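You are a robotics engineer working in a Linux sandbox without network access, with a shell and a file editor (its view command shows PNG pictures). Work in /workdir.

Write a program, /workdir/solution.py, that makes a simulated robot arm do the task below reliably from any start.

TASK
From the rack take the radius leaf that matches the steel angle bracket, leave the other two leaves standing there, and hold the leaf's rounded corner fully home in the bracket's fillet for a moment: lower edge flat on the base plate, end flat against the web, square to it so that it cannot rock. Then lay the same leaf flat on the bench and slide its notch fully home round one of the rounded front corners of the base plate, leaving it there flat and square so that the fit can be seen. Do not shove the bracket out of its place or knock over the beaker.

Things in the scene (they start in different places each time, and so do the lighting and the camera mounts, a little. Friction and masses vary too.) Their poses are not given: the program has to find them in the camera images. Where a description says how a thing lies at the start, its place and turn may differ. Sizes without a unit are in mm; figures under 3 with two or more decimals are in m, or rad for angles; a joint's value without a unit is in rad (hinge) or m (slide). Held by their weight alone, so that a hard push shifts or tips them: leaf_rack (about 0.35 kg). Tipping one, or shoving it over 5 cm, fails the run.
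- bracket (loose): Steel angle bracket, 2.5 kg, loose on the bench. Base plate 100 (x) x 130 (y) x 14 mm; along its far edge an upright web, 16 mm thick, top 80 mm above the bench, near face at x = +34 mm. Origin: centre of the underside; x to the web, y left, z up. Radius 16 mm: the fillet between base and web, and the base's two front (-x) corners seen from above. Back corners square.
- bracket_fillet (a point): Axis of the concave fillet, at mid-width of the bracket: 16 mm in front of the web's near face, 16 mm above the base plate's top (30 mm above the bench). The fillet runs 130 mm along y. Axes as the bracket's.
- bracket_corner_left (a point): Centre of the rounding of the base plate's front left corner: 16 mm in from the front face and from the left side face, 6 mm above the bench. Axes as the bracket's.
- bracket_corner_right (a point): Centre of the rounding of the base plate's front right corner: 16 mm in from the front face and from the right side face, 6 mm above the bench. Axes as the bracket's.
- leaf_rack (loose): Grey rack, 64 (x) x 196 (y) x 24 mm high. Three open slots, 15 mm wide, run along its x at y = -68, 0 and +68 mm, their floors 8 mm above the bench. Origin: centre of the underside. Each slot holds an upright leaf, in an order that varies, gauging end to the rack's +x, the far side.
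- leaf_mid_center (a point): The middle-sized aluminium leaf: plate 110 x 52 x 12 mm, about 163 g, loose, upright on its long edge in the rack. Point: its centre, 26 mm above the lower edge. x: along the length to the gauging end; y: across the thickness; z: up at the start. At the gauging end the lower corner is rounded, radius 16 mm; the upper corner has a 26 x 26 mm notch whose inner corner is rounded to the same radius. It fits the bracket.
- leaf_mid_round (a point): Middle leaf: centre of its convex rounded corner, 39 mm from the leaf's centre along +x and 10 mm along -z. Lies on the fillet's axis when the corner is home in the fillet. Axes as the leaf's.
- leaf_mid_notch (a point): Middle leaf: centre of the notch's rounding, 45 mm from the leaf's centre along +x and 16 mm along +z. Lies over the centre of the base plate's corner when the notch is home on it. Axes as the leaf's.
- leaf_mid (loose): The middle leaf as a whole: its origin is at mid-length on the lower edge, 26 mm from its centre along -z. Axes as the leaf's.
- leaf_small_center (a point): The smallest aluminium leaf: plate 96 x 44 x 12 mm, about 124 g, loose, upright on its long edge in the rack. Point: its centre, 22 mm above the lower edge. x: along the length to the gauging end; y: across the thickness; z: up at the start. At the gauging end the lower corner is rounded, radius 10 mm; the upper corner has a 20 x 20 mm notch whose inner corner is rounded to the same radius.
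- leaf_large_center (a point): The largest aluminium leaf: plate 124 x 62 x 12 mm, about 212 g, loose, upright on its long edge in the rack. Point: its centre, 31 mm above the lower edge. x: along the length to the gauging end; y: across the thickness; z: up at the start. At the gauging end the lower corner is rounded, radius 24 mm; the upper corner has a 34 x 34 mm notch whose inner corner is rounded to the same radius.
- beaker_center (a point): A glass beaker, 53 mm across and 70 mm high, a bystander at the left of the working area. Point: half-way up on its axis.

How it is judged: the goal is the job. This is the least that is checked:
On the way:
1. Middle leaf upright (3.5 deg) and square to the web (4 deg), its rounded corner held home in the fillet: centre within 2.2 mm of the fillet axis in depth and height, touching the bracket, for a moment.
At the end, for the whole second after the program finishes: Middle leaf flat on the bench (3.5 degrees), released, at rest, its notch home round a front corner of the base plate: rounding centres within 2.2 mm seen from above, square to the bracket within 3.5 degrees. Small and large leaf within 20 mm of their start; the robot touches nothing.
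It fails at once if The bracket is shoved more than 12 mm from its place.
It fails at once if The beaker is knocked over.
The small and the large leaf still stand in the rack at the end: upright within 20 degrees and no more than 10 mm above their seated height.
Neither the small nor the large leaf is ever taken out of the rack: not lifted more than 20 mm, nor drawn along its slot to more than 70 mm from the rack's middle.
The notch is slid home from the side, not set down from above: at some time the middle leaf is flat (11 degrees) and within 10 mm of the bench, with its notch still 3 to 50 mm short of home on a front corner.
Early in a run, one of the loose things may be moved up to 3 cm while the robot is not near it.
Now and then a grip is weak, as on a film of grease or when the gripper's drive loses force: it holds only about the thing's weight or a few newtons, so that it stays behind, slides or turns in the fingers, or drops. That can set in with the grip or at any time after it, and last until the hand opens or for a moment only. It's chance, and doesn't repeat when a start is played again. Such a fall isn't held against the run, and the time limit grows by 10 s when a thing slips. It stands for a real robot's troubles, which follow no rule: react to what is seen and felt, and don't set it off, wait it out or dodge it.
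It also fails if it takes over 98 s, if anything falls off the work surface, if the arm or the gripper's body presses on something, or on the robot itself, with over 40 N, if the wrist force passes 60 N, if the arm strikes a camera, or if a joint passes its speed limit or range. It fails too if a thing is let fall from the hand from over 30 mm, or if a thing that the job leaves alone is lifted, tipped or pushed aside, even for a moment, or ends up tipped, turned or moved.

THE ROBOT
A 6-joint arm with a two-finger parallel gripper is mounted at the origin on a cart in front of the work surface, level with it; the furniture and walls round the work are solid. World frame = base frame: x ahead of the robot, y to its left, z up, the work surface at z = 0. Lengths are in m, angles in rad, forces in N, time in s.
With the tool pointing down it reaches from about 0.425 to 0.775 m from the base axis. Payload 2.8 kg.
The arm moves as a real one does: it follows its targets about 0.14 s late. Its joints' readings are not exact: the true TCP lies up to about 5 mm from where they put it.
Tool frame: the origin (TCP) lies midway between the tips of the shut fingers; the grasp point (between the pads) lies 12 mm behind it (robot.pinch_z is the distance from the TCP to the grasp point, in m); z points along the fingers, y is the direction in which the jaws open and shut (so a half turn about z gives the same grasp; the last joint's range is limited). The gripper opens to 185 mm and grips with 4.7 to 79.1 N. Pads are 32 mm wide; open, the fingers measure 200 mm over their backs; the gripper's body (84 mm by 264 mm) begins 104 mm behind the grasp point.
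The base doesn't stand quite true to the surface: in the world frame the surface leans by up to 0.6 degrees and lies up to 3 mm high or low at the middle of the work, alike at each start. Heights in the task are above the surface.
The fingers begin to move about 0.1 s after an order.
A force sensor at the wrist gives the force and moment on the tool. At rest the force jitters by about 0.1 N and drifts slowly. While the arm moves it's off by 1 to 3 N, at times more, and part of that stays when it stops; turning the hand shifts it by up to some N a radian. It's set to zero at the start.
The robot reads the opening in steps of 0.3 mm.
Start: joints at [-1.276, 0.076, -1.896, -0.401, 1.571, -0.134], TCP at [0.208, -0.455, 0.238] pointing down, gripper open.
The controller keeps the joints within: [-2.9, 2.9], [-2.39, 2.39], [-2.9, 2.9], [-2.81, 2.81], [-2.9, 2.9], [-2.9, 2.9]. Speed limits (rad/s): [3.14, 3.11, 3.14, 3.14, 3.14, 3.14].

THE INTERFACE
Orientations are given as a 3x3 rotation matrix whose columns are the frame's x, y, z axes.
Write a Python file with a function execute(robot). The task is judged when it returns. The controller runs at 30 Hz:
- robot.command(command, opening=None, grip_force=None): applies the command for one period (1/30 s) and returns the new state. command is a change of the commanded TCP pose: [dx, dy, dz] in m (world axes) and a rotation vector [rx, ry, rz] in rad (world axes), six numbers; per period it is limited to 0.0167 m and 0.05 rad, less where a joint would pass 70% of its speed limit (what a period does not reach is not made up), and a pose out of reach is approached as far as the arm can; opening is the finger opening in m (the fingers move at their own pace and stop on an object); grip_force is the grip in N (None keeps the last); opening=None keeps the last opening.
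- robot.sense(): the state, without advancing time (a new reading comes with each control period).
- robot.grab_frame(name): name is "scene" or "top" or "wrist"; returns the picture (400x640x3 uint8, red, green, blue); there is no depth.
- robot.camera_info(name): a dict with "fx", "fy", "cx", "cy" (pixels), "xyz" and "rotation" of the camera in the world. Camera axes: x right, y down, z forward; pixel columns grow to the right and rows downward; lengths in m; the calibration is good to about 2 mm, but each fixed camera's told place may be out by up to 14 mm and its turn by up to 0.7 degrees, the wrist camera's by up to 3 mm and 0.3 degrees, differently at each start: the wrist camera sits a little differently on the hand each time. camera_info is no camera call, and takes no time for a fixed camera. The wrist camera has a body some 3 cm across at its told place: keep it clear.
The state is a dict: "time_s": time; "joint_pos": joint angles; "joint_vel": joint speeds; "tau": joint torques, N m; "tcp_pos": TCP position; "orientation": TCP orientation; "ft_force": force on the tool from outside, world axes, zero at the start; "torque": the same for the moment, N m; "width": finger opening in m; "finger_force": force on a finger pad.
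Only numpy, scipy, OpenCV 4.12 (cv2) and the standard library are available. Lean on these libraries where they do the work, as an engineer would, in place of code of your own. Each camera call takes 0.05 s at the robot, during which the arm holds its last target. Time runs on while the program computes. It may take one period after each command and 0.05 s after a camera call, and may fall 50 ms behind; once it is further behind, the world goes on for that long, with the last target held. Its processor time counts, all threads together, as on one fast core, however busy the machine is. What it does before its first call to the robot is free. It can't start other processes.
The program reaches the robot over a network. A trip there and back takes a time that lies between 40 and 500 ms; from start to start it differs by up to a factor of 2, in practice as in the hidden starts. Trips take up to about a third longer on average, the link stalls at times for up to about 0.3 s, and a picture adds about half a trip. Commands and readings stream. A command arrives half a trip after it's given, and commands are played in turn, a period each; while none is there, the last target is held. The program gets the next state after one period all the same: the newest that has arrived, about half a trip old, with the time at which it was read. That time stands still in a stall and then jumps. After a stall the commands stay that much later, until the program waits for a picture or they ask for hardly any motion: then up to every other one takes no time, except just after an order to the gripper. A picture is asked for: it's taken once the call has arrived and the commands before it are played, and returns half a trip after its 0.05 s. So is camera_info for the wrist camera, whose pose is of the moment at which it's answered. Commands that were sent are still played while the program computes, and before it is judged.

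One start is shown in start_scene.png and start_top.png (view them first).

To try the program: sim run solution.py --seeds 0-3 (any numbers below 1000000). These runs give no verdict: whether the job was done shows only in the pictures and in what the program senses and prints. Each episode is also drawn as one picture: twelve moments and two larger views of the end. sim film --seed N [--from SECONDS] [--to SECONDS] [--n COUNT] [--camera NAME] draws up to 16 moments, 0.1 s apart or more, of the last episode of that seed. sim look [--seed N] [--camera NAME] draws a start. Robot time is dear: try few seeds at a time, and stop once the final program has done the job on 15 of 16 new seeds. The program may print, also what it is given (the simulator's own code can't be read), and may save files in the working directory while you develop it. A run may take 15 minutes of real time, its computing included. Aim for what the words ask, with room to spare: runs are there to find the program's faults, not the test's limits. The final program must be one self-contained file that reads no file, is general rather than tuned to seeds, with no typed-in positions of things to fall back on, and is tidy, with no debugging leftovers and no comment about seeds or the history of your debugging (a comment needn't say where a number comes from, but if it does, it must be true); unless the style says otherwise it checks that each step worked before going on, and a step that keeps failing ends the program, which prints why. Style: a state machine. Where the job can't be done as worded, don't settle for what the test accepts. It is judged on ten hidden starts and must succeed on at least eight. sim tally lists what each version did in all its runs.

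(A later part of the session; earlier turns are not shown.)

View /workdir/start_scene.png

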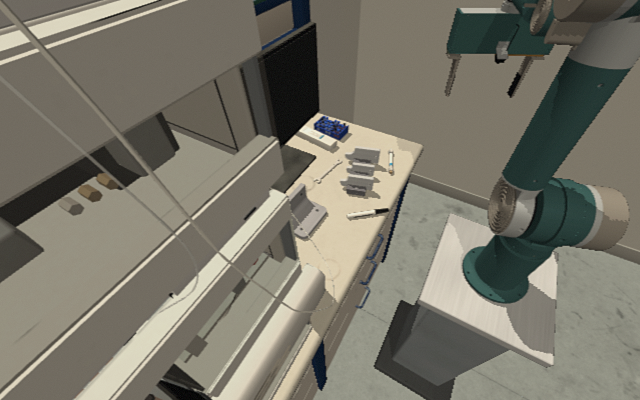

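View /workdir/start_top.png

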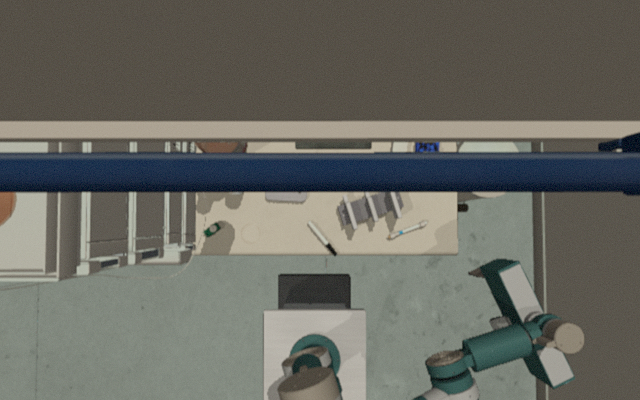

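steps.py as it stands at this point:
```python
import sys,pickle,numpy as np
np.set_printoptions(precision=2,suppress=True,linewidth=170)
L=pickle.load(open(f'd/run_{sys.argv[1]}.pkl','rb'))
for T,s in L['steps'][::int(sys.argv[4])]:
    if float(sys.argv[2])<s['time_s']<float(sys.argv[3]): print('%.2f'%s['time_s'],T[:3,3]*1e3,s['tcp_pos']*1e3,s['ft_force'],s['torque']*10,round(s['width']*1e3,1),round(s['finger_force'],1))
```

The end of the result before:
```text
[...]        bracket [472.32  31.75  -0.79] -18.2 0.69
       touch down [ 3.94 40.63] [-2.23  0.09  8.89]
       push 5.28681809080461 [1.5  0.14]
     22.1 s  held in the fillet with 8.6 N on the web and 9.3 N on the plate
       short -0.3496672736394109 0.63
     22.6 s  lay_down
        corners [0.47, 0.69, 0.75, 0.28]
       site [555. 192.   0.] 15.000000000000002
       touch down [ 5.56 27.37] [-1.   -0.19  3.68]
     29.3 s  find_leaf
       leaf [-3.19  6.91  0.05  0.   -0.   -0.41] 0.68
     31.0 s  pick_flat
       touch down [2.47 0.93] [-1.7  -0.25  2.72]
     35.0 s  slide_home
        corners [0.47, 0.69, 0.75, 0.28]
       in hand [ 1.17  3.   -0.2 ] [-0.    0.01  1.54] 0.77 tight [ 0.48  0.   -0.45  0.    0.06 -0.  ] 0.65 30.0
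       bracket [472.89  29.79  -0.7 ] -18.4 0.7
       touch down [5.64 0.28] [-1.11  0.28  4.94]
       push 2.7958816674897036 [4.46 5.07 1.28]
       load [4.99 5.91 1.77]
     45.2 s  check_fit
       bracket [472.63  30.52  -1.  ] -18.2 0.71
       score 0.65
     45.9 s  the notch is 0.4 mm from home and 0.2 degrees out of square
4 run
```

```bash
cd /workdir; sim film --seed 8 --from 14 --to 16.2 --n 4 --camera scene;  sim film --seed 8 --from 15 --to 16.2 --n 4 --camera top; ls -t pics | head -3; ls -la d/run_379673.pkl; python3 steps.py 379673 14.5 17 2 | tail -22; python3 - <<'E'
import cv2,numpy as np,pickle
o,l=pickle.load(open('/workdir/d/ex2.pkl','rb'))
o2,l=pickle.load(open('/workdir/d/sv_379673.pkl','rb'))
f=lambda a,k:cv2.resize(a[...,::-1],None,fx=k,fy=k,interpolation=cv2.INTER_CUBIC)
cv2.imwrite('/workdir/m.png',np.vstack([np.hstack([f(o2[0][1][130:310,60:300],4),f(o2[1][1][160:400,100:420],3)]),np.hstack([f(o2[5][1][160:340,0:240],4),f(o[8][1][0:240,0:320],3)])]))
E
```

View /workdir/m.png

```text
picture: /workdir/pics/part_0_8.png
picture: /workdir/pics/part_1_8.png
part_1_8.png
part_0_8.png
film_23_11.png
-rw-r--r-- 1 agent agent 5148375 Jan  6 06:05 d/run_379673.pkl
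14.54 [389.47 208.95 113.16] [410.15 130.88 112.73] [ 6.77  3.86 -1.24] [ 1.06 -0.61 -0.45] 11.9 29.9
14.62 [389.35 209.38 113.16] [403.44 150.27 112.69] [ 7.71  2.81 -1.74] [ 1.2  -0.36 -0.32] 11.9 29.9
14.68 [389.35 209.38 113.16] [398.18 165.69 112.61] [ 6.04  2.56 -2.37] [ 1.2   0.44 -0.42] 11.9 29.9
14.75 [389.35 209.38 113.16] [394.61 179.19 112.93] [ 7.17  3.71 -2.39] [ 1.35 -0.09 -0.44] 11.9 29.9
14.75 [389.35 209.38 113.16] [394.61 179.19 112.93] [ 7.17  3.71 -2.39] [ 1.35 -0.09 -0.44] 11.9 29.9
14.88 [389.35 209.38 113.16] [389.98 199.19 113.63] [ 6.48  3.07 -3.  ] [ 1.52  0.18 -0.38] 11.9 29.9
14.94 [389.35 209.38 113.16] [388.99 204.47 113.8 ] [ 7.42  3.63 -1.18] [ 1.64 -0.08 -0.39] 11.9 29.9
15.51 [390.52 210.57 113.16] [389.29 209.52 113.31] [ 7.25  2.56 -1.36] [ 0.24 -0.11 -0.34] 11.9 29.9
15.57 [392.7  212.78 113.16] [389.28 209.64 113.32] [ 7.39  2.63 -1.5 ] [ 0.48 -0.2  -0.35] 11.9 29.9
15.65 [393.88 213.98 112.42] [389.24 209.79 113.32] [ 7.48  2.6  -1.54] [ 0.37 -0.26 -0.28] 11.9 29.9
15.71 [393.88 213.98 107.13] [389.2  209.91 113.31] [ 7.38  2.29 -1.53] [ 0.31 -0.21 -0.31] 11.9 29.9
15.77 [393.88 213.98  98.12] [389.38 210.17 113.36] [ 7.58  1.98 -1.68] [ 0.22 -0.28 -0.41] 11.9 29.9
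15.84 [393.88 213.98  87.05] [390.21 211.2  113.28] [ 6.92  1.94 -1.71] [ 0.05  0.18 -0.23] 11.9 29.9
15.92 [393.88 213.98  75.57] [392.18 213.02 113.32] [ 8.28  2.84 -0.3 ] [ 0.75 -1.05 -0.36] 11.9 29.9
15.97 [393.88 213.98  65.32] [392.62 213.7  112.18] [ 7.15 -0.85 -0.54] [-0.86  0.59  2.64] 11.9 29.9
15.97 [393.88 213.98  61.18] [392.63 213.71 111.89] [ 6.86 -3.96 -0.4 ] [-3.6   1.43  4.1 ] 11.9 29.9
```

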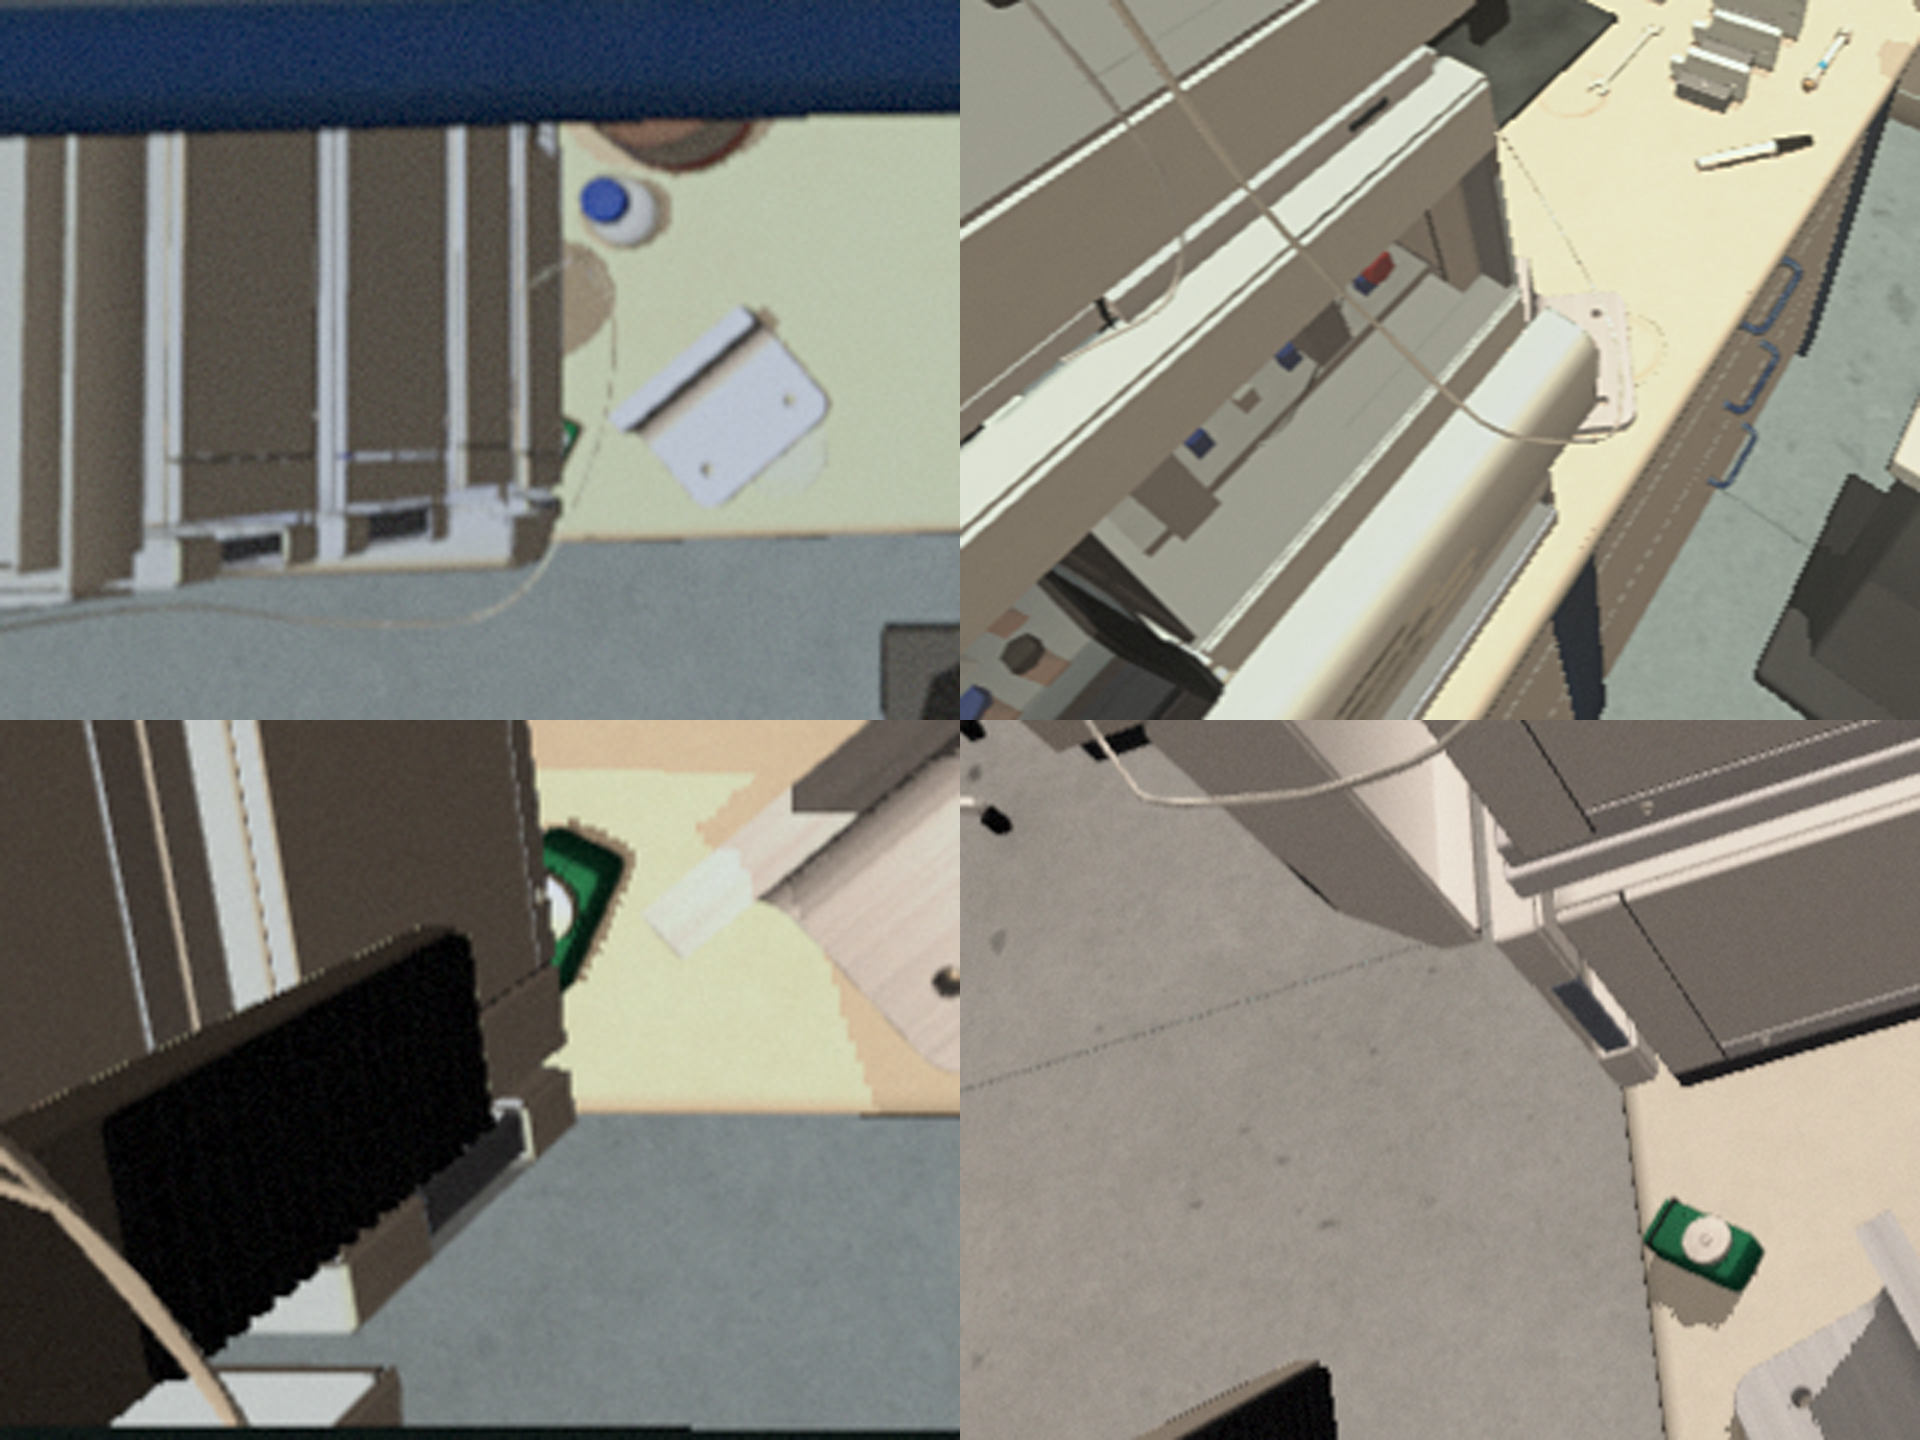

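```bash
cd /workdir; cat > ex5.py <<'E'
import numpy as np, pickle
from scipy.spatial.transform import Rotation as Ro
def down(yaw): 
    c,s=np.cos(yaw),np.sin(yaw); return np.array([[c,s,0],[s,-c,0],[0,0,-1.]])
def execute(robot):
    s=robot.sense(); P=[np.array(s['tcp_pos']),np.array(s['orientation'])];out=[]
    def move(p,R,v=0.3):
        d=np.array(p)-P[0]; r=Ro.from_matrix(R@P[1].T).as_rotvec()
        n=int(max(np.linalg.norm(d)/v,np.linalg.norm(r)/.7)*1.5*30)+3
        u=np.linspace(0,1,n+1)
        for k in np.diff(3*u*u-2*u**3): robot.command(np.r_[d*k,r*k],opening=.185)
        for i in range(12): robot.command(np.zeros(6))
        out.append((robot.grab_frame('wrist'),robot.camera_info('wrist')))
        s=robot.sense();P[:]=s['tcp_pos'],s['orientation']
    move([.47,-.05,.25],down(0))
    T=Ro.from_rotvec([1.15,0,0]).as_matrix()@down(1.5)
    for p in ([.47,.2,.22],[.40,.2,.22],[.40,.2,.14],[.47,.2,.32]): move(p,T)
    pickle.dump(out,open('d/ex5.pkl','wb'))
E
sim run ex5.py --seeds 2 | head -3; python3 - <<'E'
import cv2,numpy as np,pickle
o=pickle.load(open('/workdir/d/ex5.pkl','rb'))[1:]
for x in o: print(x[1]['xyz'])
f=lambda a,k=1.5:cv2.resize(a[...,::-1],None,fx=k,fy=k,interpolation=cv2.INTER_CUBIC)
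cv2.imwrite('/workdir/m.png',np.vstack([np.hstack([f(o[0][0]),f(o[1][0])]),np.hstack([f(o[2][0]),f(o[3][0])])]))
np.set_printoptions(precision=3,suppress=True)
o2,l=pickle.load(open('/workdir/d/sv_379673.pkl','rb'))
def ray(c,u,v):
    d=c['rotation']@[(u-c['cx'])/c['fx'],(v-c['cy'])/c['fy'],1];return c['xyz'],d/np.linalg.norm(d)
top=[(60+a/4,130+b/4) for a,b in ((530,288),(600,265),(613,350),(575,490),(545,570),(500,615),(350,620),(0,628))]
sc=np.array([(100+(a-960)/3,160+b/3) for a,b in ((1500,135),(1590,280),(1625,360),(1632,410),(1590,440),(1520,437),(1440,385),(1290,240),(1125,0))])
sc=np.vstack([np.linspace(sc[i],sc[i+1],20) for i in range(len(sc)-1)])
for u,v in top:
    p,d=ray(o2[0][2],u,v);R=[]
    for q in sc:
        p2,d2=ray(o2[1][2],*q);t=np.linalg.lstsq(np.c_[d,-d2],p2-p,rcond=None)[0];R.append((np.linalg.norm(p+t[0]*d-p2-t[1]*d2),*(p+t[0]*d)))
    R=np.array(R);print([R[i] for i in range(len(R)) if R[i,0]<=R[max(i-1,0):i+2,0].min() and R[i,0]<.02])
E
```

View /workdir/m.png

```text
seed 2: ran (14.1 s)
  peaks (forces smoothed over 0.04 s; joint_speed as a share of its limit): {'wrist_N': 2.11, 'joint_speed': 0.33}
seed 2 drawn, picture: /workdir/pics/film_24_2.png
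[0.49923518 0.0398079  0.37548771]
[0.42940212 0.03946423 0.37545492]
[0.42903495 0.0395571  0.29591318]
[0.49914506 0.03950692 0.47483637]
[array([0.002, 0.507, 0.35 , 0.15 ])]
[array([0.   , 0.534, 0.323, 0.049])]
[array([0.   , 0.451, 0.256, 0.308]), array([0.  , 0.47, 0.32, 0.02])]
[array([0.002, 0.365, 0.289, 0.274]), array([0.005, 0.365, 0.292, 0.263]), array([0.019, 0.363, 0.328, 0.113]), array([0.001, 0.363, 0.329, 0.11 ])]
[array([0.003, 0.314, 0.315, 0.25 ]), array([0.   , 0.313, 0.319, 0.234]), array([0.   , 0.311, 0.327, 0.203]), array([0.019, 0.31 , 0.333, 0.18 ])]
[array([0.014, 0.29 , 0.331, 0.297]), array([0.008, 0.287, 0.341, 0.262]), array([0.008, 0.287, 0.341, 0.262])]
[array([0.001, 0.301, 0.371, 0.435]), array([0.008, 0.3  , 0.376, 0.423]), array([0.016, 0.294, 0.404, 0.346]), array([0.001, 0.294, 0.405, 0.344]), array([0.013, 0.294, 0.405, 0.344])]
[array([0.   , 0.317, 0.464, 0.602])]
```

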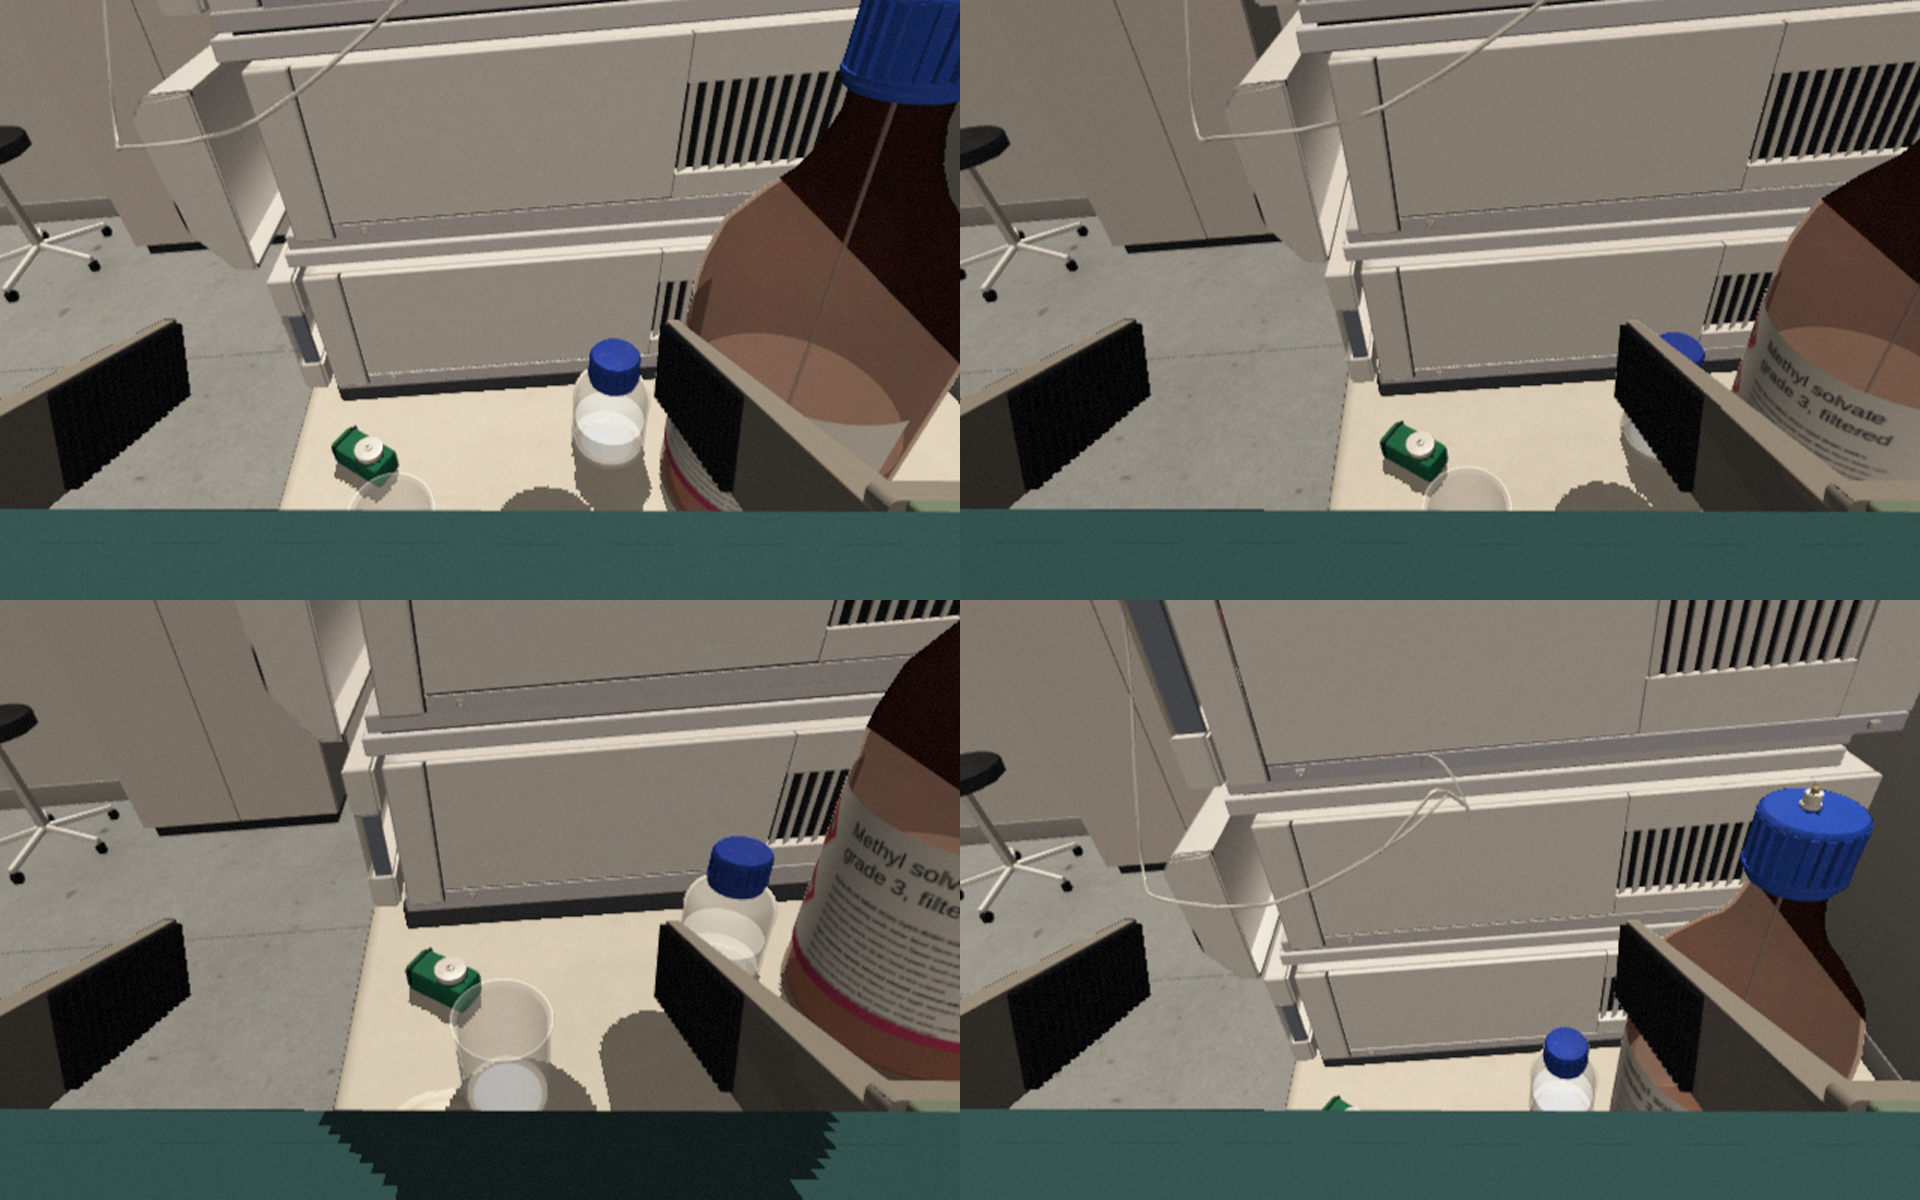

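```bash
cd /workdir; python3 - <<'E'
import cv2,numpy as np,pickle
o=pickle.load(open('/workdir/d/ex5.pkl','rb'))[1:]
np.set_printoptions(precision=3,suppress=True)
def tri(*a):
    A=0;b=0
    for k,u,v in a:
        u=(u-960*(k%2))/1.5-.2;v=(v-600*(k//2))/1.5-.2
        c=o[k][1];d=c['rotation']@[(u-c['cx'])/c['fx'],(v-c['cy'])/c['fy'],1];d/=np.linalg.norm(d);M=np.eye(3)-np.outer(d,d);A=A+M;b=b+M@c['xyz']
    return np.linalg.solve(A,b)
print('screw',tri((0,365,228),(1,1431,222),(2,461,703),(3,1351,938)))
print('cover corner',tri((0,192,93),(1,1287,83),(3,1211,851)))
print('cover tip',tri((0,148,97),(1,1238,88),(3,1172,855)))
print('wall top front',tri((0,246,73),(1,1331,64),(3,1254,826)))
print('wall seam top',tri((0,694,32),(1,1786,22),(3,1630,793)))
print('foot',tri((0,343,399),(1,1383,395),(2,408,926),(3,1326,1066)))
print('tube knee',tri((0,118,147),(1,1200,138),(3,1147,890)))
print('cap',tri((0,615,352),(2,742,853),(3,1565,1037)))
c=o[0][1]
E
python3 steps.py 379673 13.5 17 1 | tail -12
```

View /workdir/pics/part_1_8.png

View /workdir/pics/part_0_8.png

```text
screw [0.419 0.365 0.181]
cover corner [0.352 0.339 0.286]
cover tip [0.326 0.341 0.284]
wall top front [0.372 0.366 0.286]
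wall seam top [0.62  0.365 0.29 ]
foot [ 0.363  0.38  -0.001]
tube knee [0.298 0.342 0.258]
cap [0.585 0.328 0.088]
15.68 [393.88 213.98 110.34] [389.21 209.84 113.31] [ 7.38  2.63 -1.59] [ 0.35 -0.34 -0.4 ] 11.9 29.9
15.71 [393.88 213.98 107.13] [389.2  209.91 113.31] [ 7.38  2.29 -1.53] [ 0.31 -0.21 -0.31] 11.9 29.9
15.75 [393.88 213.98 102.99] [389.3  210.06 113.34] [ 7.29  2.18 -1.68] [ 0.15 -0.05 -0.34] 11.9 29.9
15.77 [393.88 213.98  98.12] [389.38 210.17 113.36] [ 7.58  1.98 -1.68] [ 0.22 -0.28 -0.41] 11.9 29.9
15.80 [393.88 213.98  92.74] [389.58 210.49 113.31] [ 7.11  1.98 -1.61] [-0.02  0.16 -0.4 ] 11.9 29.9
15.84 [393.88 213.98  87.05] [390.21 211.2  113.28] [ 6.92  1.94 -1.71] [ 0.05  0.18 -0.23] 11.9 29.9
15.88 [393.88 213.98  81.26] [391.23 212.19 113.33] [ 7.66  2.11 -1.51] [ 0.26 -0.21 -0.31] 11.9 29.9
15.92 [393.88 213.98  75.57] [392.18 213.02 113.32] [ 8.28  2.84 -0.3 ] [ 0.75 -1.05 -0.36] 11.9 29.9
15.93 [393.88 213.98  70.19] [392.48 213.34 113.1 ] [ 8.23  2.96 -0.75] [ 0.9  -1.06 -0.39] 11.9 29.9
15.97 [393.88 213.98  65.32] [392.62 213.7  112.18] [ 7.15 -0.85 -0.54] [-0.86  0.59  2.64] 11.9 29.9
15.97 [393.88 213.98  61.18] [392.63 213.71 111.89] [ 6.86 -3.96 -0.4 ] [-3.6   1.43  4.1 ] 11.9 29.9
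15.97 [393.88 213.98  61.18] [392.63 213.71 111.89] [ 6.86 -3.96 -0.4 ] [-3.6   1.43  4.1 ] 11.9 29.9
```

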